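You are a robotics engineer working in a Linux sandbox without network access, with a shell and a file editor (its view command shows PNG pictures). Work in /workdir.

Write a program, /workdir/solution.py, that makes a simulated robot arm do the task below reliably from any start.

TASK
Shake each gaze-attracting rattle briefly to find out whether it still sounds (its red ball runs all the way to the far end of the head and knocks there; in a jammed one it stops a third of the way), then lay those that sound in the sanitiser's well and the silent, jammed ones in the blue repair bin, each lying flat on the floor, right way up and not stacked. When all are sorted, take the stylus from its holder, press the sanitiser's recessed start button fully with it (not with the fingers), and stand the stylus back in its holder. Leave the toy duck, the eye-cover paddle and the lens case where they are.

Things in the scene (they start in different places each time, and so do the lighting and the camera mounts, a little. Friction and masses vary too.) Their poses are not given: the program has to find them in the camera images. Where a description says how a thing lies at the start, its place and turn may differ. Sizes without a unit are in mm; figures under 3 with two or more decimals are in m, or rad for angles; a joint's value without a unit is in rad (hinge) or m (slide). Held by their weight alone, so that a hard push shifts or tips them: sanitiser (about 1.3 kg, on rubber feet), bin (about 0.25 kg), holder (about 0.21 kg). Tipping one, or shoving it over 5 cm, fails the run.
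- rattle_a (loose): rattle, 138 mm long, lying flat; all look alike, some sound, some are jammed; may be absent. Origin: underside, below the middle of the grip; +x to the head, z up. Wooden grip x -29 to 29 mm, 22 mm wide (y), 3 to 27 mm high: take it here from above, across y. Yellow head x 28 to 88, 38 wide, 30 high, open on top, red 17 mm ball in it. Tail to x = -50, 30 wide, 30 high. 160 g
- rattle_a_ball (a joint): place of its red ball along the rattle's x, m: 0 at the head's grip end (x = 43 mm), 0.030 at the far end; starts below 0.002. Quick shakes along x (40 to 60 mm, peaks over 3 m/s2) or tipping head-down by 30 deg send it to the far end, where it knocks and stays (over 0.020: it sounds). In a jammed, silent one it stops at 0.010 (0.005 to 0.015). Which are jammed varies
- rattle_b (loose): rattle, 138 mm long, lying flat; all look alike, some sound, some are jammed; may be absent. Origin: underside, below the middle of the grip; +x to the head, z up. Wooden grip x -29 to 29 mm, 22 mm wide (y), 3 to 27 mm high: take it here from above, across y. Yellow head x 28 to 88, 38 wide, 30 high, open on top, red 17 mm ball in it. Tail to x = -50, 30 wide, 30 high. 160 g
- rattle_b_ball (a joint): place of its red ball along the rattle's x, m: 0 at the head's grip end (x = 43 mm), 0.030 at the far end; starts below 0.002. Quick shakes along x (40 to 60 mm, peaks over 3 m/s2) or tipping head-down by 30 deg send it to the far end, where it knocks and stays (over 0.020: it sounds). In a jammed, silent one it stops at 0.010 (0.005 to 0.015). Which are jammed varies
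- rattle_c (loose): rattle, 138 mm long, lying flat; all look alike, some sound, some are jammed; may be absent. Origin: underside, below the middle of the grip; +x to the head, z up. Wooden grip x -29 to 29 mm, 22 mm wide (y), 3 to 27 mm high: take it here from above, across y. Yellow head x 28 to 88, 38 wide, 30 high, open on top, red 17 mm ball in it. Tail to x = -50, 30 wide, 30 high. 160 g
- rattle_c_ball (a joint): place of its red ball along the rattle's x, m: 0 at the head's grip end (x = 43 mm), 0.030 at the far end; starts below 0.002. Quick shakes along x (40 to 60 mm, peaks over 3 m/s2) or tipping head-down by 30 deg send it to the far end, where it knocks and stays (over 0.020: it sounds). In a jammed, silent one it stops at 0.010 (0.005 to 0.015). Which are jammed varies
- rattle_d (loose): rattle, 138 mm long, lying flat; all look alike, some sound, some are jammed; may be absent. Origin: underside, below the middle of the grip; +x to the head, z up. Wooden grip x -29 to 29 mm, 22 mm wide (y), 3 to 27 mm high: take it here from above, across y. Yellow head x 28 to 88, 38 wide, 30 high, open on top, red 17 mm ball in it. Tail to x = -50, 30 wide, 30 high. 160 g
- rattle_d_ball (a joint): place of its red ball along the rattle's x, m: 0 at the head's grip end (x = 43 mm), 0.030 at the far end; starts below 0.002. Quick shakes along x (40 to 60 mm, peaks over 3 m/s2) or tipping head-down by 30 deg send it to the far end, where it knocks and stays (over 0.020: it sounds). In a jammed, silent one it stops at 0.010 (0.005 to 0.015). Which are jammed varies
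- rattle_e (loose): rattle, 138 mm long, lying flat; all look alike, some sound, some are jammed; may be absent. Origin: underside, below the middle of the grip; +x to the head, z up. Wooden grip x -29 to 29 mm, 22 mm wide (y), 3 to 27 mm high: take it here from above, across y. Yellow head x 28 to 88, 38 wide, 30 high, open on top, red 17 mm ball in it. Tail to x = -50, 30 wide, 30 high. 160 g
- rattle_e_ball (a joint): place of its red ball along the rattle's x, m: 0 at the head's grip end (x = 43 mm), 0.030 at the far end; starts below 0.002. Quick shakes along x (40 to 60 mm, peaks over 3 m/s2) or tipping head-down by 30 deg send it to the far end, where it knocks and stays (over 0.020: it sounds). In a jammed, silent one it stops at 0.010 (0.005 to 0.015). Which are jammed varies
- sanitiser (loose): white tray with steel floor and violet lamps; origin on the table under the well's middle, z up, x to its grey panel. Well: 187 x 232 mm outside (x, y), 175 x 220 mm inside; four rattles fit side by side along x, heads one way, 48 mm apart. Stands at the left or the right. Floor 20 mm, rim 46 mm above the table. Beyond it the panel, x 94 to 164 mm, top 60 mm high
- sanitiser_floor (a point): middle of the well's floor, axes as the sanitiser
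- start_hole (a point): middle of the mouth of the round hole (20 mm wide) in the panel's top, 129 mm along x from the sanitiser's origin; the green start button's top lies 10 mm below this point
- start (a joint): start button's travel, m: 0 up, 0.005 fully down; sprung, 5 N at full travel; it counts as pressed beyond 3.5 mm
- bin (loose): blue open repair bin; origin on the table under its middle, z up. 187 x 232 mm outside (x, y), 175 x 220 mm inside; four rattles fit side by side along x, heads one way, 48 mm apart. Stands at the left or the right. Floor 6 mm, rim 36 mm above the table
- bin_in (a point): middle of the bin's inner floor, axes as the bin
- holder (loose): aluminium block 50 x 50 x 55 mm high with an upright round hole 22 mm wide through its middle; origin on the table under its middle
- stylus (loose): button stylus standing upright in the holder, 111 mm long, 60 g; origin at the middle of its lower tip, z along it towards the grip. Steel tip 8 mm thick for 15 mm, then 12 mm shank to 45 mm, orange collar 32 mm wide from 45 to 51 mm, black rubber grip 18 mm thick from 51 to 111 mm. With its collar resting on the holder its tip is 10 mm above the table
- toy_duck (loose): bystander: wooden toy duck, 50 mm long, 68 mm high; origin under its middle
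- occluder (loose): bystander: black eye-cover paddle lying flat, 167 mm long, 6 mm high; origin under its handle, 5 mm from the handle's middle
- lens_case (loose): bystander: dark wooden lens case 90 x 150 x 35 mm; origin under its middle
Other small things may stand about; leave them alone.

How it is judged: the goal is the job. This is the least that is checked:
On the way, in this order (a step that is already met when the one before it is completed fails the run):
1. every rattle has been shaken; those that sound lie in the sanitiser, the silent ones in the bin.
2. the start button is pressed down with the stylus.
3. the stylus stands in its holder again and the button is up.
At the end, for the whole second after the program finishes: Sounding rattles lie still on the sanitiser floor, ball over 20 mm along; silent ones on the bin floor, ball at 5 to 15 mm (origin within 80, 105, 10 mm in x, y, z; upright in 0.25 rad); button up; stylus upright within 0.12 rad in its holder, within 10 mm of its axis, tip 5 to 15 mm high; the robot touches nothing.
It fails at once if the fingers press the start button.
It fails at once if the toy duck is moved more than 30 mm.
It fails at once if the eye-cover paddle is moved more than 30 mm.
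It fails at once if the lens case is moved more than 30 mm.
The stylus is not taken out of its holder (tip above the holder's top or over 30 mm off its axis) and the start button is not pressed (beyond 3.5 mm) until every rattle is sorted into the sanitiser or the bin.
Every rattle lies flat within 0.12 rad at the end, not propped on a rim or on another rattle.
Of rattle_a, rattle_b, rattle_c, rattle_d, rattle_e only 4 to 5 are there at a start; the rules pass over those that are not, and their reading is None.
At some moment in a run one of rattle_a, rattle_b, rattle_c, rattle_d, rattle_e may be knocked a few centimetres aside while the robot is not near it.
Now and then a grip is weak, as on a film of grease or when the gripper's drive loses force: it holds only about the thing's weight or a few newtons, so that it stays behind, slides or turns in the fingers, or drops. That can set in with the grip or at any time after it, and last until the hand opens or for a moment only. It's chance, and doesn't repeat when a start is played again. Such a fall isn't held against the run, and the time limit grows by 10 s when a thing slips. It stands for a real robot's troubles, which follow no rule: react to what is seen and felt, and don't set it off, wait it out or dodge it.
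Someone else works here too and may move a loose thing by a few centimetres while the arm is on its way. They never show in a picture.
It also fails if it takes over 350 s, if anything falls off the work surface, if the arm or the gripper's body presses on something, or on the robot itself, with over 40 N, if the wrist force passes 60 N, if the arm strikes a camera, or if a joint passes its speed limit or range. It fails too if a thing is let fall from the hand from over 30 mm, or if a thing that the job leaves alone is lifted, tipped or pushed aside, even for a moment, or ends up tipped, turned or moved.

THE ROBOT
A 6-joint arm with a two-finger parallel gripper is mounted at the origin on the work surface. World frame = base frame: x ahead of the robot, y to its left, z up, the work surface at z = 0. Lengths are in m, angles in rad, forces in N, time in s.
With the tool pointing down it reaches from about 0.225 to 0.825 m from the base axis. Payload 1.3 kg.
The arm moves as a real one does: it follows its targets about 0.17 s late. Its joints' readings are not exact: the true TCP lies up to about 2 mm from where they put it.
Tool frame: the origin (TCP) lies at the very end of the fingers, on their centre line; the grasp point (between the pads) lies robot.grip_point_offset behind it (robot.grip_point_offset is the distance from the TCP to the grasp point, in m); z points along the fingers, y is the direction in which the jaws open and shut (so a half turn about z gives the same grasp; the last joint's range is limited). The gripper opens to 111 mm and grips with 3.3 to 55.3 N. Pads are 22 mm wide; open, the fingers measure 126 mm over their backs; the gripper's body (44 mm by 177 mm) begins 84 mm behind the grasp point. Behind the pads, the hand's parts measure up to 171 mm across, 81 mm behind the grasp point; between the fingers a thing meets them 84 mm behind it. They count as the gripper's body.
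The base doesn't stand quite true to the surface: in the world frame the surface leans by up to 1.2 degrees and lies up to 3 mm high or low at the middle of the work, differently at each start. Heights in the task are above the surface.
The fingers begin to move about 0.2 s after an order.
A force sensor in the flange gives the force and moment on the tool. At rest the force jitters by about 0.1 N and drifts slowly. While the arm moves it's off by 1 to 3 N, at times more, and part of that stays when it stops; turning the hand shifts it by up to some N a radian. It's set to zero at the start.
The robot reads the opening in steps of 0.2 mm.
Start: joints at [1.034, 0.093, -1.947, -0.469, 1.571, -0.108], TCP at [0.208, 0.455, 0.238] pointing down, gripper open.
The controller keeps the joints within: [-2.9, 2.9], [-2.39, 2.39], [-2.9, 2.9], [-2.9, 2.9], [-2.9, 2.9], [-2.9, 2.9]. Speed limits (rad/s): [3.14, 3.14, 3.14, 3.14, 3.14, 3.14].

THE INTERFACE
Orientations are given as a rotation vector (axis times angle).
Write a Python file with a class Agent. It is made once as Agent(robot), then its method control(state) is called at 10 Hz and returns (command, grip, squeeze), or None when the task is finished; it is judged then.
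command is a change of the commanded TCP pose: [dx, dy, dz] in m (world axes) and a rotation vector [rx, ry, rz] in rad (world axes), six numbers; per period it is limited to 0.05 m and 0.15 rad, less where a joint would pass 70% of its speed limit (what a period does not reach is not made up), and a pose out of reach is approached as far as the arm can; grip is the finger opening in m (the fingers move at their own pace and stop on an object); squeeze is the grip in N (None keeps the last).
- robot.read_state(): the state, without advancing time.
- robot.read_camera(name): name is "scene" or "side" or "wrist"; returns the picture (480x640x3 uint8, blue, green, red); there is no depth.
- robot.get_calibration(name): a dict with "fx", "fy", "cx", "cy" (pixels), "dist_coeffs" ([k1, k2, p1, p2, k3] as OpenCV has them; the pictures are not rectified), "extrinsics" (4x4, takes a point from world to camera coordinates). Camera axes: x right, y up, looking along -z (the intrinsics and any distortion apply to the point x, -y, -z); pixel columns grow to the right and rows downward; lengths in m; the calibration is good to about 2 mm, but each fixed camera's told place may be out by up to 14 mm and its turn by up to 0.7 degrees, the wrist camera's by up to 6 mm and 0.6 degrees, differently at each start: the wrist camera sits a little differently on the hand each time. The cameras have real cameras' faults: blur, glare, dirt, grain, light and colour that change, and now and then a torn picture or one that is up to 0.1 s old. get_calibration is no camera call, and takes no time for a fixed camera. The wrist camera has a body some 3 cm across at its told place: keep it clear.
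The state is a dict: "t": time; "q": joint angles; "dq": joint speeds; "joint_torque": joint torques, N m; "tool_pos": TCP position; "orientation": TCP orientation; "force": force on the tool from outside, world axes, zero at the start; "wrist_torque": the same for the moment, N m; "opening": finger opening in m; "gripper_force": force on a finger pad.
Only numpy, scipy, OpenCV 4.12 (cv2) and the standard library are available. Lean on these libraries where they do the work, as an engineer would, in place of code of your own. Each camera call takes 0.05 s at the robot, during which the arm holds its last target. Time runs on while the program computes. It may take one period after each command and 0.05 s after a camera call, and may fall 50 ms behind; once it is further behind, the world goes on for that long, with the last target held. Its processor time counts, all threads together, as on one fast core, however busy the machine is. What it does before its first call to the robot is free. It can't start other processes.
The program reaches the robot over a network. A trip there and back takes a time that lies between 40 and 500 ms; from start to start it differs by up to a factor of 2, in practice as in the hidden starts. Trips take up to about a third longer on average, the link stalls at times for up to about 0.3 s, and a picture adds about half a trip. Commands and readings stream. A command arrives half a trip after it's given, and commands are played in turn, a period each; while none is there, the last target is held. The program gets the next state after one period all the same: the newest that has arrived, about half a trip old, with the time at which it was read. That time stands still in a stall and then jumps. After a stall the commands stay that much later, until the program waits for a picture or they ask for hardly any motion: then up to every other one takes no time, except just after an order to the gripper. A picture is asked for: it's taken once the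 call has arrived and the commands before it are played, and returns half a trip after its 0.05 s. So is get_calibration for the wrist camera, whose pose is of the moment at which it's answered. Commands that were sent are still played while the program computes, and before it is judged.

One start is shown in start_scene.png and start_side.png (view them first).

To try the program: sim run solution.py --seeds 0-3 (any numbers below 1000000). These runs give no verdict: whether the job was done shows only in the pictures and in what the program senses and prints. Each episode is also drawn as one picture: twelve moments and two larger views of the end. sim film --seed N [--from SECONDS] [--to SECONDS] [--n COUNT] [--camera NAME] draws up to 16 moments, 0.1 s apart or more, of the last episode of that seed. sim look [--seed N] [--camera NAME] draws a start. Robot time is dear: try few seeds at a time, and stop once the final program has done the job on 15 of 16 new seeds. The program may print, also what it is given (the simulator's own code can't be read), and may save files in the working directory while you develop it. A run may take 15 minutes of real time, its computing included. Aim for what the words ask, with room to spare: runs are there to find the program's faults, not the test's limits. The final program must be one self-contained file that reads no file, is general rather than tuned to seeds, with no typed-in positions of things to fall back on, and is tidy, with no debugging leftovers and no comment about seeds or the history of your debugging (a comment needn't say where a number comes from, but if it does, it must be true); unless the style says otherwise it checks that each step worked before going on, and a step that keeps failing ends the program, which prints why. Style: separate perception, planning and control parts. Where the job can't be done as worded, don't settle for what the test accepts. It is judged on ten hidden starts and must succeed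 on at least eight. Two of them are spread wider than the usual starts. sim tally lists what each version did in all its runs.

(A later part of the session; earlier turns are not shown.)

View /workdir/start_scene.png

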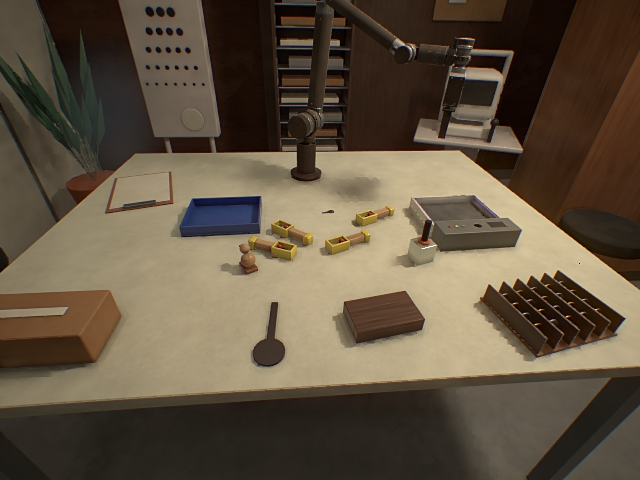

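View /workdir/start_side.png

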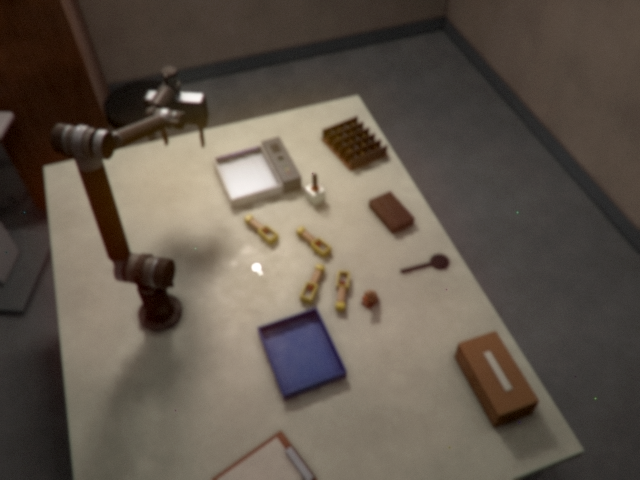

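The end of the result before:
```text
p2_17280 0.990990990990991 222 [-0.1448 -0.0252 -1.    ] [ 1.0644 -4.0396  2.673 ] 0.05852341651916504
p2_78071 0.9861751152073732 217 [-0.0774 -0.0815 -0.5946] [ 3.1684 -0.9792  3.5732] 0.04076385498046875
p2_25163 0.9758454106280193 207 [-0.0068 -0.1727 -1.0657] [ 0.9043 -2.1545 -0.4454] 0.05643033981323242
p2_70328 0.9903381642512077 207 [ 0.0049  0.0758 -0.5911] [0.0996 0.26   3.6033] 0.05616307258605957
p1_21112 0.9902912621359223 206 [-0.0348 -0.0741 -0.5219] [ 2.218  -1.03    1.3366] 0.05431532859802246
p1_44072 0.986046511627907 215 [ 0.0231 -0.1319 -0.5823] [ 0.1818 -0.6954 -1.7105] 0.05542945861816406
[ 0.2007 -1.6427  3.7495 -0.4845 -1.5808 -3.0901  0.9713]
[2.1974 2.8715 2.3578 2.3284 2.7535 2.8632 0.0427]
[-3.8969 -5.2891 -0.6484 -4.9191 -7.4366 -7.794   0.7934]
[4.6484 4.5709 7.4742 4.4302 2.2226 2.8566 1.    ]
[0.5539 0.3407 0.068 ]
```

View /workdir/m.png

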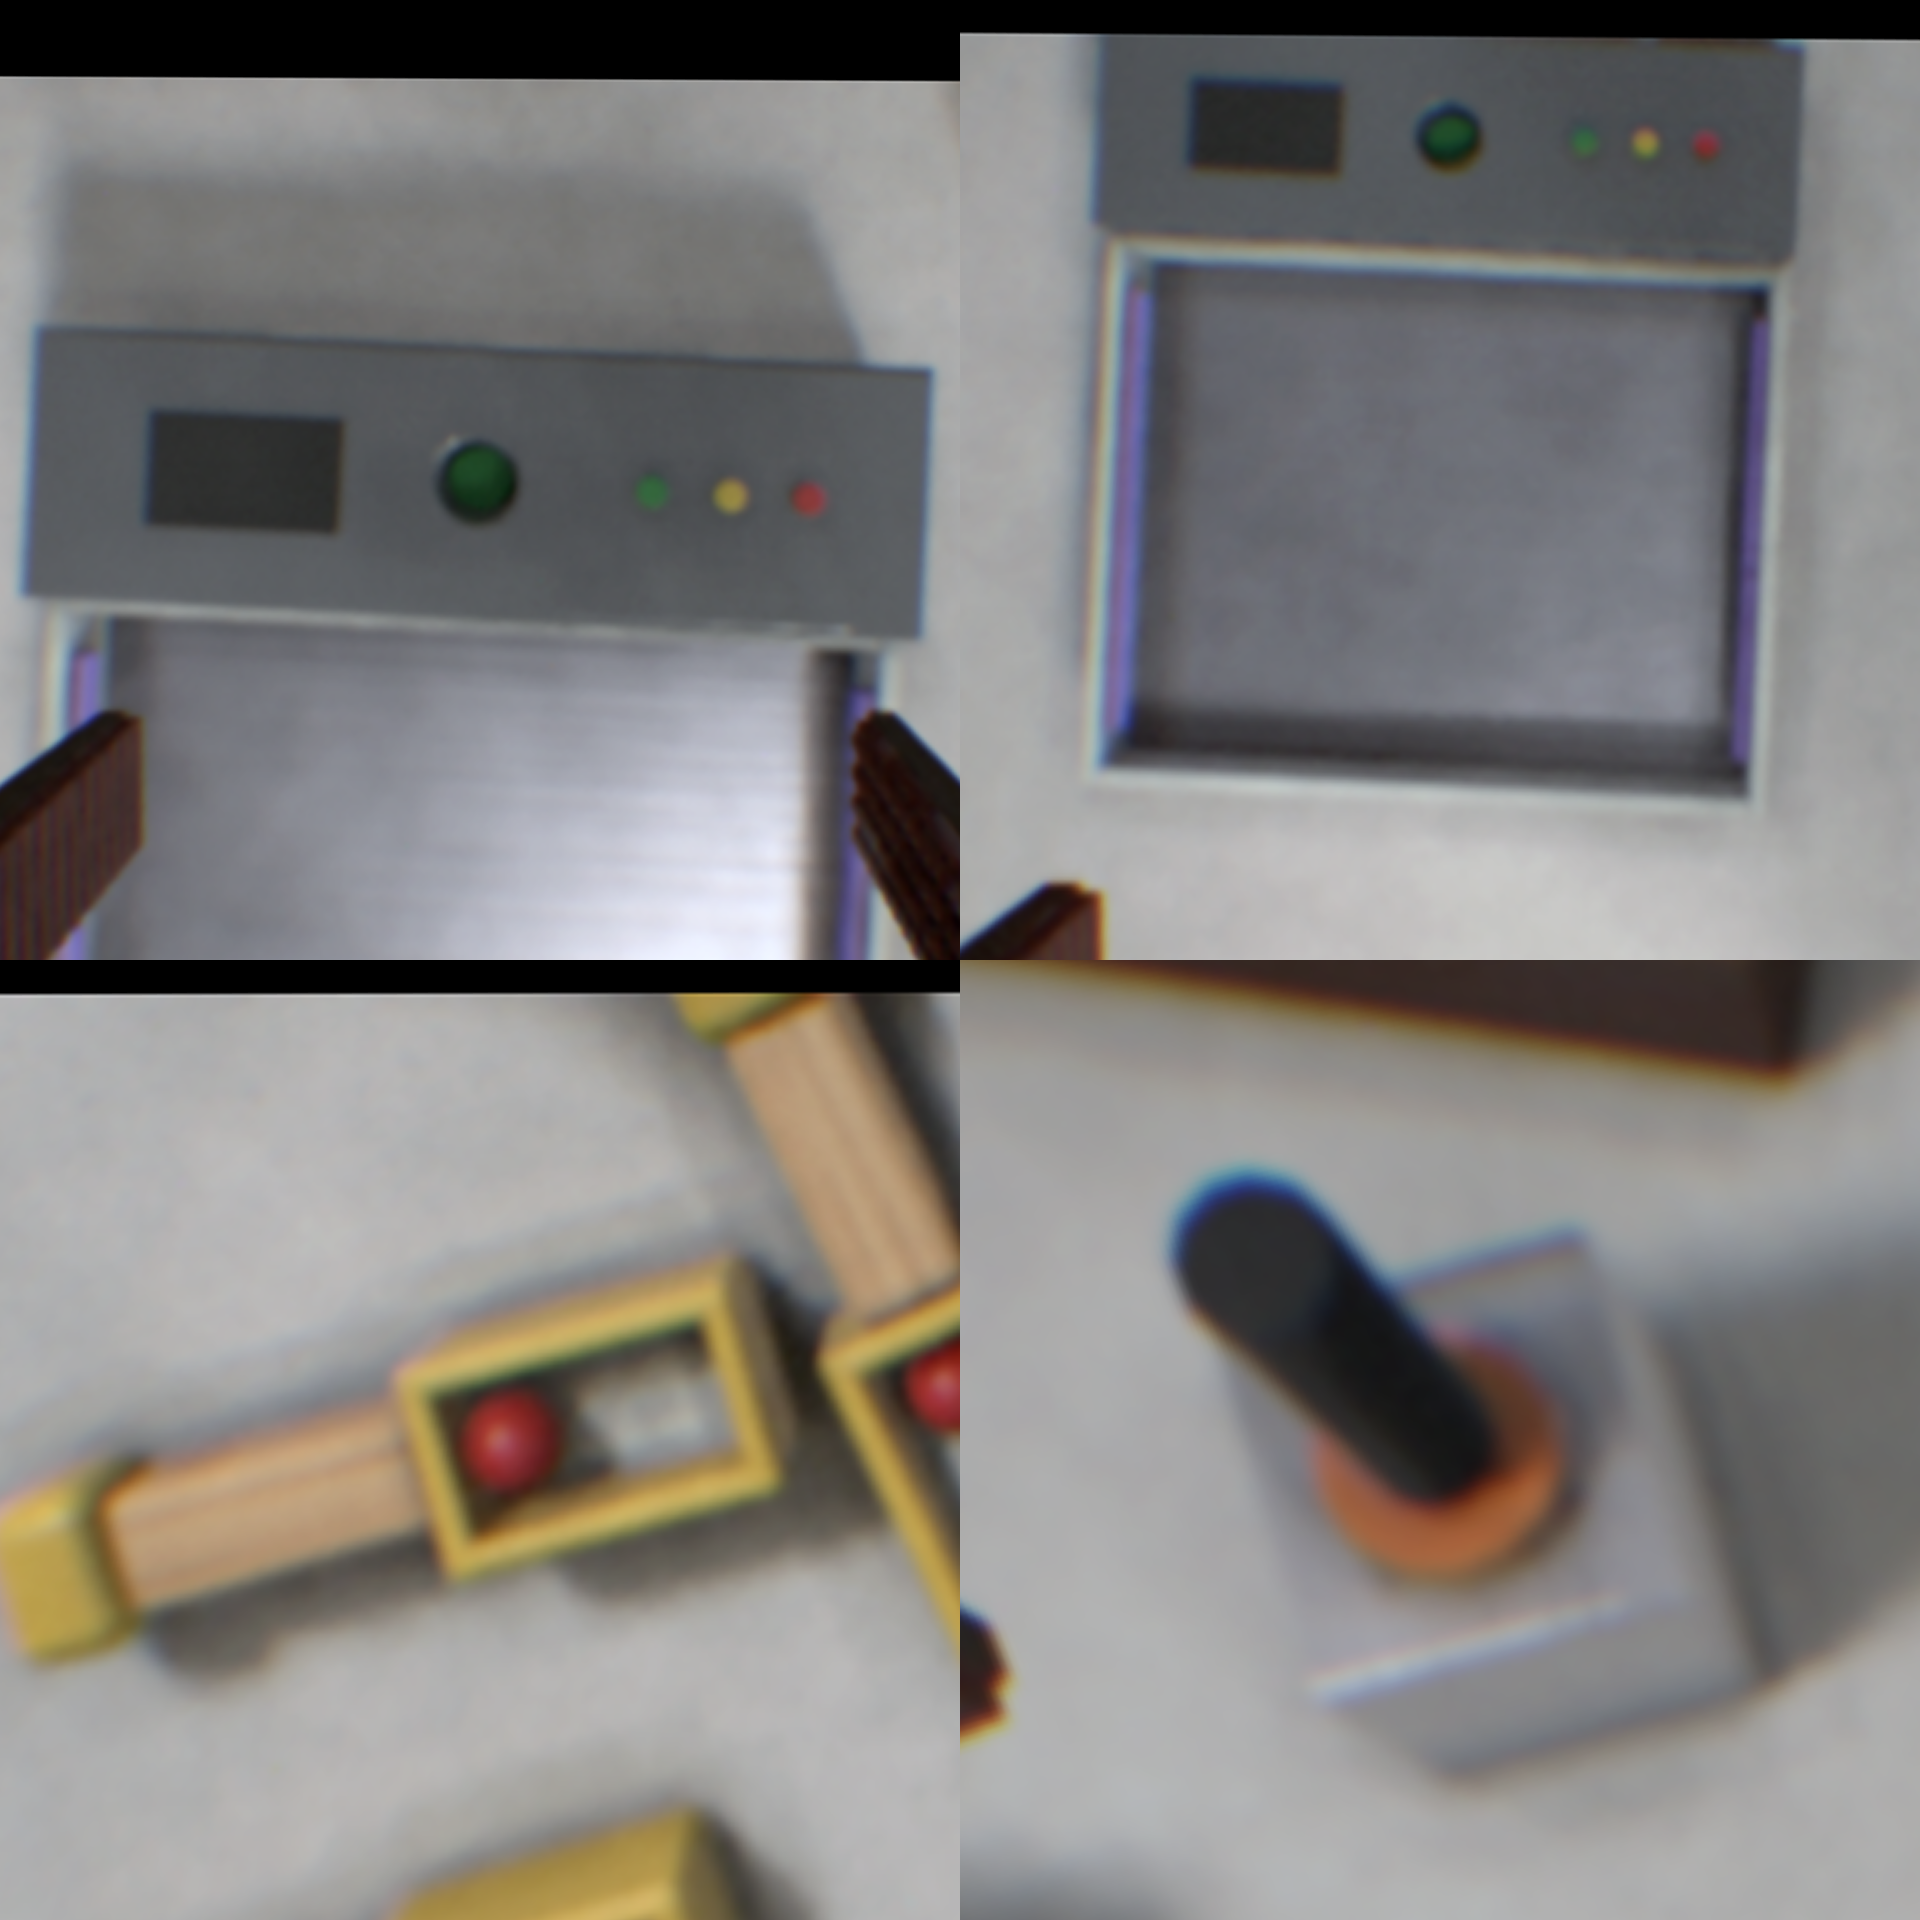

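```bash
cd /workdir; python3 - <<'E'
import pickle,numpy as np
from scipy.spatial.transform import Rotation as R
np.set_printoptions(precision=2,suppress=True,linewidth=170)
for f in ['17280','70328']:
  d=pickle.load(open(f'data/p2_{f}.pkl','rb'));L=d['log']
  for _,_,_,st in d['shots']:
    i=max(j for j,l in enumerate(L) if l[0]['t']<st['t']-.1)
    print(round(st['t']-L[i][0]['t'],2),[round(float(np.linalg.norm(L[j][0]['tool_pos']-L[i][1])*1e3),1) for j in range(i-7,i+1)],(st['tool_pos']-L[i][1])*1e3,(R.from_rotvec(st['orientation'])*R.from_rotvec(L[i][2]).inv()).as_rotvec()*1e3,abs(st['dq']).max().round(3))
E
python3 - <<'E'
s=open('/workdir/dev/core.py').read()
s=s.replace('''    for solid in part.hidden_by:
        hull = view.hull(apply(where, solid))
        keep &= np.array([cv2.pointPolygonTest(hull, p, True) < -2 for p in seen.tolist()])
''','''    for solid in part.hidden_by:
        corners = view.hull(apply(where, solid))[:, 0]
        outward = (np.roll(corners, -1, axis=0) - corners)[:, ::-1] * (1, -1)
        outward /= np.linalg.norm(outward, axis=1, keepdims=True) + 1e-9
        keep &= np.max(seen @ outward.T - np.sum(corners * outward, 1), axis=1) > 2
''')
s=s.replace('''                "blue": lambda''','''                "green": lambda: np.maximum(g - np.maximum(r, b), 0) / top,
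                "blue": lambda''')
s+='''

def search_model(parts, views, guesses, shifts, width=3 * MM):
    """The guess, shifted in its own frame, whose outlines lie best on edges; and its score."""
    best = (-np.inf, guesses[0])
    for guess in guesses:
        score, count = np.zeros(len(shifts)), np.zeros(len(shifts))
        for view in views:
            step = width * view.camera.matrix[0, 0] / np.linalg.norm(guess[:3, 3] - view.eye[:3, 3])
            for part in parts:
                points, normals = outline_points(part, guess, view, spacing=2 * step)
                if not len(points):
                    continue
                pixels = view.project(apply(guess, shifts[:, None] + points))
                inside, free_in = view.sample(part.channel, pixels - step * normals)
                outside, free_out = view.sample(part.channel, pixels + step * normals)
                rise = np.abs(inside - outside) if part.either_sign else inside - outside
                sight = free_in & free_out
                score += part.weight * np.sum(np.clip(rise / 0.3, -0.5, 1) * sight, 1)
                count += part.weight * np.sum(np.where(sight, 1, 0.3), 1)
        score /= np.maximum(count, 1)
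        if score.max() > best[0]:
            best = (score.max(), guess @ pose(shifts[np.argmax(score)]))
    return best[1], best[0]


def search_around(parts, views, guess, distance, turn):
    """Coarse search over the table's plane about a guess."""
    steps = np.arange(-distance, distance + 1e-6, 5 * MM) / MM
    guesses = [guess @ pose(rotvec=(0, 0, a)) for a in np.arange(-turn, turn + 1e-6, 0.07)]
    return search_model(parts, views, guesses, box(steps, steps, (0,)), 3.5 * MM)[0]


# ======================================================================================
# Perception: the things
# ======================================================================================

def bevelled(xs, ys, zs, bevel):
    """Corners of a box with bevelled edges: mm in, m out."""
    xi, yi, zi = ((low + bevel, high - bevel) for low, high in (xs, ys, zs))
    return np.vstack([box(xs, yi, zi), box(xi, ys, zi), box(xi, yi, zs)])


RATTLE_HEAD = ((28, 88), (-19, 19), (0, 30))
RATTLE_GRIP = ((-29, 29), (-11, 11), (3, 27))
RATTLE_TAIL = ((-50, -29), (-15, 15), (0, 30))
RATTLE = [Part(bevelled(*RATTLE_HEAD, 1.5), "yellow", hidden_by=(box(*RATTLE_GRIP),)),
          Part(bevelled(*RATTLE_TAIL, 3.5), "yellow", hidden_by=(box(*RATTLE_GRIP),))]
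BALL_START = np.array([43, 0, 19]) * MM

BIN = [Part(box((-93.5, 93.5), (-116, 116), (0, 36)), "blue")]

PANEL = box((94, 164), (-116, 116), (60,))
START_HOLE = np.array([129, 0, 60]) * MM
SANITISER = [
    Part(PANEL, "light", either_sign=True),
    Part(box((-87.5, 87.5), (-110, 110), (46,)), "light", either_sign=True, hidden_by=(PANEL,)),
    Part(box((114, 144), (35, 85), (60,)), "dim"),
    Part(rings(10, (60,), x=129), "dim", weight=2),
    Part(rings(4.3, (61,), x=129, y=-45), "green", weight=2),
    Part(rings(4.3, (61,), x=129, y=-65), "yellow", weight=2),
    Part(rings(4.3, (61,), x=129, y=-85), "red", weight=2),
    Part(box((-76, 76), (105, 110), (38, 42)), "blue", weight=0.5),
    Part(box((-76, 76), (-110, -105), (38, 42)), "blue", weight=0.5)]

STYLUS_GRIP = rings(9, (51, 111))
STYLUS_COLLAR = rings(16, (45, 51))
STYLUS = [Part(STYLUS_COLLAR, "orange", hidden_by=(STYLUS_GRIP,)), Part(STYLUS_GRIP, "dark")]
HOLDER_BLOCK = [Part(box((-25, 25), (-25, 25), (55,)), "light", either_sign=True),
                Part(box((-25, 25), (-25, 25), (0, 55)), "light", either_sign=True)]


def blobs(view, mask, smallest, largest, z):
    """Centres (pixels) of the mask's patches whose size, seen at height z, is in a range."""
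    mask = cv2.morphologyEx((mask & (view.free > 0)).astype(np.uint8), cv2.MORPH_CLOSE, np.ones((3, 3)))
    found = []
    for contour in cv2.findContours(mask, cv2.RETR_EXTERNAL, cv2.CHAIN_APPROX_NONE)[0]:
        moments = cv2.moments(cv2.convexHull(contour))
        if moments["m00"] < 8:
            continue
        centre = np.array([moments["m10"], moments["m01"]]) / moments["m00"]
        depth = apply(view.from_world, view.point_at_height(centre, z))[2]
        size = 2 * np.sqrt(moments["m00"] / np.pi) * depth / view.camera.matrix[0, 0]
        if smallest < size < largest:
            found.append(centre)
    return found


def red_balls(view, z):
    return blobs(view, view.channel("red") > 0.3, 10 * MM, 26 * MM, z)


def turned_about(seed, anchor, count):
    """Level poses, all round, that put a thing's anchor point on a seed point."""
    return [pose(seed, (0, 0, a)) @ pose(-anchor) for a in np.arange(count) * 2 * np.pi / count]
'''
s=s.replace('''                "dark": lambda''','''                "dim": lambda: -np.log(g + 15),
                "dark": lambda''').replace('{"light": 0.012,','{"light": 0.012, "dim": 0.012,')
open('/workdir/dev/core.py','w').write(s)
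E
cat > dev/a6.py <<'E'
import sys; sys.path.insert(0,'dev')
import core as M; from core import *; from ld import *
import time,copy
ims=[]
SP=[.02,.02,.005,.015,.015,.2]
def pr(n,f): print(n,'q%.2f'%f.quality,f.seen,f.pose[:3,3]*1e3,rotvec_of(pose(rotvec=(0,0,-yaw_of(f.pose)))@f.pose)[:2]*1e3,'%.3f'%yaw_of(f.pose))
for f in FS[:4]:
    cam,V=load(M,f); calibrate_mount(cam,V[:6]); [v.update_mount() for v in V]; S=V[:6]; print(f)
    t=time.time(); c=[]
    for v in S:
        for b in blobs(v,v.channel('green')>.15,.008,.026,.055):
            c.append(search_model(SANITISER,[v],turned_about(v.point_at_height(b,.053),START_HOLE*(1,1,53/60),90),np.zeros((1,3))))
    print(np.array([x[1] for x in c])); san=fit_model(SANITISER,S,max(c,key=lambda x:x[1])[0],SP); pr('san',san); print(time.time()-t)
    for v in V:
        g=fit_model(SANITISER,[v],san.pose,SP)
        if g.seen>150: pr('   ',g)
    v=max(S,key=lambda v:(v.channel('blue')>.3).sum()); b=blobs(v,v.channel('blue')>.3,.1,.4,.03)[0]; p=v.point_at_height(b,.03)*(1,1,0)
    t=time.time();bn=fit_model(BIN,S,search_around(BIN,[v],pose(p),.05,1.6),SP); pr('bin',bn);print(time.time()-t)
    for v in V:
        g=fit_model(BIN,[v],bn.pose,SP)
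        if g.seen>50: pr('   ',g)
    Rs=[];t=time.time()
    for v in S:
        for b in red_balls(v,.019):
            p=v.point_at_height(b,.019)
            if any(np.linalg.norm(apply(r.pose,BALL_START)-p)<.02 for r in Rs): continue
            g,sc=search_model(RATTLE,[v],turned_about(p,BALL_START,60),box(np.arange(-33,4,3.),(0,),(0,)))
            r=fit_model(RATTLE,S,g,SP); pr('rattle %.2f'%sc,r)
            if r.quality>.5: Rs.append(r)
    print(time.time()-t)
    for r in Rs:
        pr('R',r); A=[];B=[]
        for v in V:
            g=fit_model(RATTLE,[v],r.pose,SP)
            for b in red_balls(v,.019):
                if np.linalg.norm(v.project(apply(r.pose,BALL_START))-b)<8:
                    d=v.ray(b);P=np.eye(3)-np.outer(d,d);A.append(P);B.append(P@v.eye[:3,3])
            if g.seen>60: pr('     ',g)
        print('  ball',apply(inv(r.pose),np.linalg.lstsq(sum(A),sum(B))[0])*1e3)
    c=[]
    for v in S:
        for b in blobs(v,(v.channel('orange')>.25)&(v.channel('warm')>.45),.015,.045,.06):
            g,sc=search_model(STYLUS,[v],[pose(v.point_at_height(b,.06)-(0,0,.05))],box(range(-12,13,2),range(-12,13,2),(0,)));c.append((g,sc))
    print(np.array([x[1] for x in c])); st=fit_model(STYLUS,S,max(c,key=lambda x:x[1])[0],[.02,.02,.005,.02,.02,1e-4]); pr('stylus',st)
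    for v in V:
        g=fit_model(STYLUS,[v],st.pose,[.02,.02,.003,.02,.02,1e-4])
        if g.seen>40: pr('     ',g)
    h,sc=search_model(HOLDER_BLOCK,S,[st.pose@pose((0,0,-.01),(0,0,a)) for a in np.arange(-.8,.8,.08)],np.zeros((1,3)),.002)
    for i in (2,6,8,11):
        v=V[i];im=show(v)
        for P,T in [(SANITISER,san.pose),(BIN,bn.pose),(STYLUS,st.pose),(HOLDER_BLOCK,h)]+[(RATTLE,r.pose) for r in Rs]: draw(M,im,v,P,T)
        ims.append(im)
cv2.imwrite('m.png',np.vstack([np.hstack(ims[i:i+3]) for i in range(0,12,3)]))
E
python3 dev/a6.py
```

View /workdir/m.png

```text
0.22 [19.5, 9.6, 8.4, 7.6, 7.5, 7.2, 7.0, 6.9] [-6.8   0.46  0.45] [ -3.76 -15.8   -1.21] 0.001
0.22 [38.9, 18.2, 3.6, 6.1, 8.3, 11.5, 8.6, 7.4] [-0.75  6.01  0.54] [ -3.02 -15.95   0.2 ] 0.007
0.22 [25.5, 7.3, 7.2, 7.9, 7.2, 7.7, 9.2, 7.5] [6.66 1.74 0.38] [ -4.45 -15.64   3.25] 0.116
0.22 [38.2, 17.4, 8.5, 5.7, 4.9, 4.6, 4.5, 4.5] [0.26 4.42 0.56] [ -3.88 -16.37  -0.26] 0.001
0.26 [33.6, 15.8, 10.9, 9.8, 8.4, 7.2, 6.3, 5.6] [-5.49  0.73  0.42] [  0.82 -19.82   2.29] 0.018
0.23 [35.2, 13.6, 5.6, 6.3, 6.9, 7.1, 7.0, 7.0] [2.17 2.01 6.16] [ -3.59 -16.52  -0.24] 0.002
0.21 [16.3, 8.8, 6.7, 3.4, 5.5, 1.9, 1.8, 1.7] [ 0.47 -1.59  0.32] [ -2.25 -17.45 -12.71] 0.008
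0.28 [8.8, 4.9, 2.9, 2.0, 1.8, 1.3, 1.2, 1.2] [-0.24 -0.94  0.5 ] [13.6  -1.09 11.77] 0.003
0.29 [7.7, 6.4, 5.0, 3.4, 2.3, 1.5, 1.0, 0.8] [-0.13 -0.34  0.47] [ -3.51 -41.69  -2.48] 0.003
0.21 [4.9, 4.9, 4.5, 2.5, 1.2, 0.7, 0.7, 0.8] [-0.   -0.96  0.43] [ -1.51 -14.16  13.65] 0.002
0.43 [4.6, 3.5, 2.5, 2.2, 2.2, 2.2, 2.3, 2.3] [-0.28 -2.11  0.76] [-15.99   4.29 -13.02] 0.001
0.39 [12.6, 7.1, 3.8, 2.2, 1.4, 1.0, 0.8, 0.7] [-0.04 -0.41  0.47] [ -3.96 -16.09  -0.05] 0.001
0.4 [25.6, 15.0, 9.0, 6.8, 7.0, 7.8, 9.1, 8.5] [-7.61  1.61  0.4 ] [ -5.03 -14.66  -1.85] 0.009
0.42 [65.1, 26.4, 9.8, 2.6, 3.4, 8.2, 6.9, 5.1] [-1.05  6.59  0.56] [ -6.63 -15.97  -1.22] 0.024
0.34 [39.3, 14.8, 7.0, 7.3, 7.2, 7.2, 7.6, 8.3] [6.86 2.15 0.42] [  0.15 -16.11  -1.47] 0.026
0.33 [48.1, 25.5, 12.7, 6.8, 5.2, 4.8, 4.6, 4.6] [0.24 4.42 0.55] [ -6.39 -16.02  -3.14] 0.002
0.35 [37.3, 20.1, 12.8, 10.1, 9.7, 7.9, 6.6, 5.6] [-6.38 -0.37  0.33] [ -5.12 -16.48  -1.4 ] 0.013
0.36 [48.8, 22.4, 7.6, 5.4, 6.4, 6.8, 6.9, 6.9] [2.15 1.99 6.14] [ -6.42 -16.02  -3.05] 0.002
0.41 [25.0, 10.8, 8.3, 5.4, 2.8, 3.7, 2.2, 2.1] [ 0.83 -1.1   0.28] [ -1.76 -19.31 -15.86] 0.002
0.34 [10.0, 5.6, 3.0, 1.9, 1.4, 1.2, 1.1, 1.1] [-0.25 -0.95  0.5 ] [13.38 -3.65  8.86] 0.001
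0.34 [7.5, 6.3, 4.7, 3.3, 2.1, 1.5, 1.0, 0.8] [-0.13 -0.32  0.47] [ -4.63 -41.42  -5.98] 0.002
0.36 [4.9, 4.9, 4.9, 3.5, 1.7, 0.9, 0.6, 0.7] [ 0.02 -0.99  0.45] [ -4.92 -13.87  11.72] 0.002
0.32 [5.8, 3.8, 2.8, 2.3, 2.2, 2.2, 2.3, 2.3] [-0.27 -2.12  0.76] [-15.64   6.83 -15.88] 0.001
0.44 [16.6, 9.3, 5.2, 2.9, 1.7, 1.2, 0.9, 0.7] [-0.12 -0.28  0.48] [ -6.51 -15.8   -2.65] 0.002
p2_17280
[0.512]
san q0.73 1113 [393.6759 423.0478  -1.3685] [16.4822 -7.5174] -0.052
0.20148611068725586
    q0.79 544 [393.6759 423.0478  -1.3685] [16.4822 -7.5174] -0.052
    q0.80 362 [393.6759 423.0478  -1.3685] [16.4822 -7.5174] -0.052
    q0.60 401 [393.6759 423.0478  -1.3685] [16.4822 -7.5174] -0.052
bin q0.46 540 [ 457.2629 -270.214     0.    ] [0. 0.] -0.060
0.1712195873260498
    q0.53 97 [ 457.2629 -270.214     0.    ] [0. 0.] -0.060
    q0.49 110 [ 457.2629 -270.214     0.    ] [0. 0.] -0.060
    q0.46 160 [ 457.2629 -270.214     0.    ] [0. 0.] -0.060
    q0.41 160 [ 457.2629 -270.214     0.    ] [0. 0.] -0.060
    q0.12 143 [ 457.2629 -270.214     0.    ] [0. 0.] -0.060
    q0.06 79 [ 457.2629 -270.214     0.    ] [0. 0.] -0.060
    q0.27 71 [ 457.2629 -270.214     0.    ] [0. 0.] -0.060
rattle 0.43 q0.37 256 [511.79  143.383   0.   ] [-0.  0.] -2.094
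rattle 0.60 q0.42 190 [634.9993 113.115    0.    ] [-0.  0.] 2.513
rattle 0.80 q0.62 203 [535.7087 184.0816   0.    ] [-0.  0.] -0.628
rattle 0.63 q0.52 180 [712.572  -39.7442   0.    ] [-0. -0.] 1.885
rattle 0.45 q0.47 259 [442.5767  47.622   -0.    ] [0. 0.] 0.838
rattle 0.60 q0.86 143 [ 639.5007 -153.3626  -11.4981] [3.493  5.7656] -0.065
rattle 0.74 q0.46 263 [448.832   42.9098  -0.    ] [0. 0.] 0.942
rattle 0.29 q0.29 264 [437.5541  51.3104   0.    ] [-0.  0.] 0.628
0.32787179946899414
R q0.62 203 [535.7087 184.0816   0.    ] [-0.  0.] -0.628
      q0.46 84 [535.7087 184.0816   0.    ] [-0.  0.] -0.628
      q0.43 84 [535.7087 184.0816   0.    ] [-0.  0.] -0.628
      q0.66 79 [535.7087 184.0816   0.    ] [-0.  0.] -0.628
      q0.00 99 [535.7087 184.0816   0.    ] [-0.  0.] -0.628
  ball [46.2896  1.411  22.0336]
R q0.52 180 [712.572  -39.7442   0.    ] [-0. -0.] 1.885
      q0.37 63 [712.572  -39.7442   0.    ] [-0. -0.] 1.885
      q0.20 92 [712.572  -39.7442   0.    ] [-0.  0.] 1.885
      q0.41 74 [712.572  -39.7442  -0.    ] [-0.  0.] 1.885
  ball [40.7865 -0.9877 20.9779]
R q0.86 143 [ 639.5007 -153.3626  -11.4981] [3.493  5.7656] -0.065
      q0.04 72 [ 639.5007 -153.3626  -11.4981] [3.493  5.7656] -0.065
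      q0.45 73 [ 639.5007 -153.3626  -11.4981] [3.493  5.7656] -0.065
  ball [44.5845  0.172  24.9987]
[0.2491 0.8044 0.2821 0.1795 0.8698]
stylus q0.87 100 [ 610.2833 -235.8128    1.2322] [-3.7284 -1.979 ] 0.000
      q0.90 48 [ 610.2833 -235.8128    1.2322] [-3.7284 -1.979 ] 0.000
      q0.28 87 [ 610.2833 -235.8128    1.2322] [-3.7284 -1.979 ] 0.000
p2_78071
[0.3846 0.5694 0.6647 0.4875]
san q0.56 1453 [ 365.5139 -282.081    -4.1173] [-7.6405  3.334 ] 0.014
0.4472665786743164
    q0.63 193 [ 365.5139 -282.081    -4.1173] [-7.6405  3.334 ] 0.014
    q0.36 313 [ 365.5139 -282.081    -4.1173] [-7.6405  3.334 ] 0.014
    q0.60 533 [ 365.5139 -282.081    -4.1173] [-7.6405  3.334 ] 0.014
    q0.62 414 [ 365.5139 -282.081    -4.1173] [-7.6405  3.334 ] 0.014
    q0.33 350 [ 365.5139 -282.081    -4.1173] [-7.6405  3.334 ] 0.014
    q0.40 288 [ 365.5139 -282.081    -4.1173] [-7.6405  3.334 ] 0.014
    q0.30 210 [ 365.5139 -282.081    -4.1173] [-7.6405  3.334 ] 0.014
bin q0.64 368 [346.8208 325.855   -0.    ] [ 0. -0.] -0.060
0.16367721557617188
    q0.50 160 [346.8208 325.855   -0.    ] [ 0. -0.] -0.060
    q0.80 107 [346.8208 325.855   -0.    ] [ 0. -0.] -0.060
    q0.52 61 [346.8208 325.855   -0.    ] [ 0. -0.] -0.060
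    q0.12 58 [346.8208 325.855   -0.    ] [ 0. -0.] -0.060
    q0.19 54 [346.8208 325.855   -0.    ] [ 0. -0.] -0.060
    q0.39 64 [346.8208 325.855   -0.    ] [ 0. -0.] -0.060
rattle 0.68 q0.32 232 [414.8954 123.8646   0.    ] [-0.  0.] -1.257
rattle 0.45 q0.38 299 [525.3582 117.744    0.    ] [-0.  0.] -1.361
rattle 0.34 q0.27 300 [599.0309 -19.1438   0.    ] [-0.  0.] -2.932
rattle 0.70 q0.49 301 [521.3395 113.8443  -0.    ] [0. 0.] -1.257
rattle 0.37 q0.41 289 [596.8351  -5.4158   0.    ] [-0.  0.] -2.618
rattle 0.53 q0.36 244 [419.9792 115.0224   0.    ] [ 0. -0.] -1.257
rattle 0.59 q0.51 301 [523.3653 111.3698   0.    ] [0. 0.] -1.257
rattle 0.72 q0.45 289 [600.5605 -10.138    0.    ] [-0.  0.] -2.723
rattle 0.64 q0.47 140 [694.5545 -95.2386   0.    ] [0. 0.] -1.361
rattle 0.63 q0.43 237 [417.725  115.9046   0.    ] [-0.  0.] -1.257
rattle 0.73 q0.51 287 [598.4528 -12.5718  -0.    ] [0. 0.] -2.723
rattle 0.07 q0.00 53 [114.1571 -31.417    0.    ] [0. 0.] -2.932
rattle 0.44 q0.32 259 [456.1766   4.8703   0.    ] [-0.  0.] 1.885
rattle 0.46 q0.26 140 [696.5549 -97.1916   0.    ] [ 0. -0.] -1.361
0.541682243347168
R q0.51 301 [523.3653 111.3698   0.    ] [0. 0.] -1.257
      q0.25 64 [523.3653 111.3698   0.    ] [0. 0.] -1.257
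      q0.48 75 [523.3653 111.3698   0.    ] [0. 0.] -1.257
      q0.31 93 [523.3653 111.3698   0.    ] [ 0. -0.] -1.257
      q0.49 84 [523.3653 111.3698   0.    ] [0. 0.] -1.257
  ball [43.8348 -0.2911 19.1883]
R q0.51 287 [598.4528 -12.5718  -0.    ] [0. 0.] -2.723
      q0.04 91 [598.4528 -12.5718  -0.    ] [0. 0.] -2.723
      q0.12 65 [598.4528 -12.5718  -0.    ] [0. 0.] -2.723
      q0.10 73 [598.4528 -12.5718  -0.    ] [0. 0.] -2.723
  ball [41.9863 -1.3963 20.79  ]
[0.3002 0.4274 0.3097 0.3197 0.2296 0.8471 0.1985 0.2539 0.2493 0.2454 0.2451 0.2521 0.3037 0.2849 0.3912 0.9067 0.3896 0.2196 0.4321 0.4518 0.472  0.2668 0.1925 0.1462
 0.256  0.2838 0.4165 0.3053 0.3013 0.3924]
stylus q0.92 87 [671.5921 117.5448   7.6456] [ -0.037  -13.4467] 0.000
      q0.84 43 [671.5921 117.5448   7.6456] [ -0.037  -13.4467] 0.000
      q0.91 44 [671.5921 117.5448   7.6456] [ -0.037  -13.4467] 0.000
      q0.49 75 [671.5921 117.5448   7.6456] [ -0.037  -13.4467] 0.000
      q0.50 72 [671.5921 117.5448   7.6456] [ -0.037  -13.4467] 0.000
p2_25163
[0.6612 0.6891]
san q0.61 1204 [423.921  350.8816  -0.    ] [0. 0.] -0.070
0.2632877826690674
    q0.60 492 [423.921  350.8816  -0.    ] [0. 0.] -0.070
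    q0.76 386 [423.921  350.8816  -0.    ] [0. 0.] -0.070
    q0.47 220 [423.921  350.8816  -0.    ] [0. 0.] -0.070
    q0.59 452 [423.921  350.8816  -0.    ] [0. 0.] -0.070
bin q0.64 339 [ 523.1786 -450.9511    0.    ] [0. 0.] -0.060
0.21680855751037598
    q0.64 55 [ 523.1786 -450.9511    0.    ] [0. 0.] -0.060
    q0.71 103 [ 523.1786 -450.9511    0.    ] [0. 0.] -0.060
    q0.57 141 [ 523.1786 -450.9511    0.    ] [0. 0.] -0.060
    q0.39 114 [ 523.1786 -450.9511    0.    ] [0. 0.] -0.060
rattle 0.45 q0.62 261 [ 491.2899 -140.0201    0.    ] [-0.  0.] 0.838
rattle 0.39 q0.50 214 [604.4098 -51.596    0.    ] [-0.  0.] -0.838
rattle 0.54 q0.49 139 [658.3694  59.0545   0.    ] [-0.  0.] 0.838
rattle 0.65 q0.62 230 [ 507.3977 -232.1599    0.    ] [ 0. -0.] 0.942
rattle 0.11 q0.10 215 [ 506.2157 -282.5919    0.    ] [0. 0.] -0.942
rattle 0.78 q0.50 219 [600.9474 -51.9962   0.    ] [-0.  0.] -0.733
rattle 0.92 q0.62 145 [653.6169  62.2459   0.    ] [0. 0.] 0.733
rattle 0.16 q0.15 211 [ 500.8424 -288.4084    0.    ] [0. 0.] -1.047
0.33631443977355957
R q0.62 261 [ 491.2899 -140.0201    0.    ] [-0.  0.] 0.838
      q0.61 62 [ 491.2899 -140.0201    0.    ] [0. 0.] 0.838
      q0.42 79 [ 491.2899 -140.0201    0.    ] [-0.  0.] 0.838
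      q0.46 91 [ 491.2899 -140.0201    0.    ] [-0.  0.] 0.838
  ball [46.9343  0.4663 24.3482]
R q0.62 230 [ 507.3977 -232.1599    0.    ] [ 0. -0.] 0.942
      q0.36 92 [ 507.3977 -232.1599    0.    ] [ 0. -0.] 0.942
      q0.49 63 [ 507.3977 -232.1599    0.    ] [ 0. -0.] 0.942
      q0.72 65 [ 507.3977 -232.1599    0.    ] [ 0. -0.] 0.942
      q0.60 73 [ 507.3977 -232.1599    0.    ] [ 0. -0.] 0.942
  ball [42.4785 -0.4928 25.4946]
R q0.50 219 [600.9474 -51.9962   0.    ] [-0.  0.] -0.733
      q0.42 83 [600.9474 -51.9962   0.    ] [-0.  0.] -0.733
      q0.54 78 [600.9474 -51.9962   0.    ] [-0.  0.] -0.733
  ball [46.6104  0.0533 23.3569]
R q0.62 145 [653.6169  62.2459   0.    ] [0. 0.] 0.733
      q0.55 78 [653.6169  62.2459   0.    ] [0. 0.] 0.733
      q0.76 84 [653.6169  62.2459   0.    ] [0. 0.] 0.733
  ball [45.2655 -0.2999 24.1536]
[0.3609 0.3295 0.3191 0.1941 0.1981 0.3397 0.3131 0.9285 0.5062 0.1993 0.4532 0.3131 0.1589 0.3678 0.4066 0.297  0.3627 0.9444 0.3774]
stylus q1.00 84 [ 629.3091 -205.9353    7.0373] [-4.5552  6.8242] -0.000
      q1.00 46 [ 629.3091 -205.9353    7.0373] [-4.5552  6.8242] -0.000
      q0.46 92 [ 629.3091 -205.9353    7.0373] [-4.5552  6.8242] -0.000
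      q0.55 69 [ 629.3091 -205.9353    7.0373] [-4.5552  6.8242] -0.000
p2_70328
[0.7497 0.5208]
san q0.77 1156 [403.9379 368.8292   2.5526] [ 2.16   -4.9161] 0.004
0.297562837600708
    q0.80 553 [403.9379 368.8292   2.5526] [ 2.16   -4.9161] 0.004
    q0.77 329 [403.9379 368.8292   2.5526] [ 2.16   -4.9161] 0.004
    q0.69 188 [403.9379 368.8292   2.5526] [ 2.16   -4.9161] 0.004
    q0.38 438 [403.9379 368.8292   2.5526] [ 2.16   -4.9161] 0.004
bin q0.22 330 [ 360.4843 -343.9936    0.    ] [0. 0.] 0.010
0.16729521751403809
    q0.15 87 [ 360.4843 -343.9936    0.    ] [0. 0.] 0.010
    q0.28 148 [ 360.4843 -343.9936    0.    ] [0. 0.] 0.010
    q0.11 64 [ 360.4843 -343.9936    0.    ] [0. 0.] 0.010
    q0.26 57 [ 360.4843 -343.9936    0.    ] [0. 0.] 0.010
    q0.23 57 [ 360.4843 -343.9936    0.    ] [0. 0.] 0.010
rattle 0.83 q0.63 221 [468.9738 174.5732   0.    ] [-0.  0.] 0.105
rattle 0.65 q0.38 326 [518.1428  24.4648   0.    ] [-0.  0.] -1.152
rattle 0.52 q0.38 328 [518.4535  25.9493   0.    ] [0. 0.] -1.152
rattle 0.60 q0.35 182 [667.9199  24.5972  -0.    ] [-0.  0.] -0.209
rattle 0.12 q0.24 54 [764.0473 471.6525   0.    ] [ 0. -0.] 1.885
rattle 0.17 q0.36 33 [777.0815 499.2595   0.    ] [-0.  0.] 2.094
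rattle 0.11 q0.17 54 [704.9784 478.727    0.    ] [0. 0.] 0.524
rattle 0.10 q0.00 19 [787.6578 504.315    0.    ] [0. 0.] 1.780
rattle 0.55 q0.35 259 [ 513.0305 -171.045     0.    ] [-0. -0.] 1.676
rattle 0.70 q0.32 331 [522.6226  29.1584   0.    ] [0. 0.] -1.152
rattle 0.08 q0.18 153 [602.8234 185.9561   0.    ] [0. 0.] -0.105
rattle 0.75 q0.29 129 [781.2344   1.4226   0.    ] [-0. -0.] 2.827
rattle 0.59 q0.27 269 [492.0937 -63.3239   0.    ] [0. 0.] -1.361
rattle 0.71 q0.40 331 [520.7009  23.3809  -0.    ] [0. 0.] -1.152
rattle 0.52 q0.30 245 [ 515.8356 -188.1185    0.    ] [0. 0.] 1.780
rattle 0.32 q0.29 326 [525.7193  16.8092  -0.    ] [0. 0.] -1.257
rattle 0.64 q0.29 249 [ 518.4777 -181.5317   -0.    ] [-0.  0.] 1.780
rattle 0.48 q0.29 332 [525.2264  20.0137   0.    ] [ 0. -0.] -1.152
rattle 0.41 q0.30 185 [670.862   24.3699  -0.    ] [-0.  0.] -0.209
0.7477588653564453
R q0.63 221 [468.9738 174.5732   0.    ] [-0.  0.] 0.105
      q0.74 61 [468.9738 174.5732   0.    ] [0. 0.] 0.105
      q0.61 89 [468.9738 174.5732   0.    ] [0. 0.] 0.105
      q0.68 77 [468.9738 174.5732   0.    ] [-0.  0.] 0.105
      q0.26 70 [468.9738 174.5732   0.    ] [-0.  0.] 0.105
  ball [46.0391  1.5298 22.6197]
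[0.3794 0.2224 0.3738 0.2441 0.8486 0.2981 0.2249 0.1791 0.2297 0.2384 0.2996 0.3301 0.3744 0.9272 0.4737 0.2787 0.4343 0.1399 0.2851 0.368  0.2866 0.3265]
stylus q0.79 90 [668.5086 159.0619  15.843 ] [2.2042 1.9397] 0.000
      q0.93 41 [668.5086 159.0619  15.843 ] [2.2042 1.9397] 0.000
      q0.61 49 [668.5086 159.0619  15.843 ] [2.2042 1.9397] 0.000
      q0.51 82 [668.5086 159.0619  15.843 ] [2.2042 1.9397] 0.000
```

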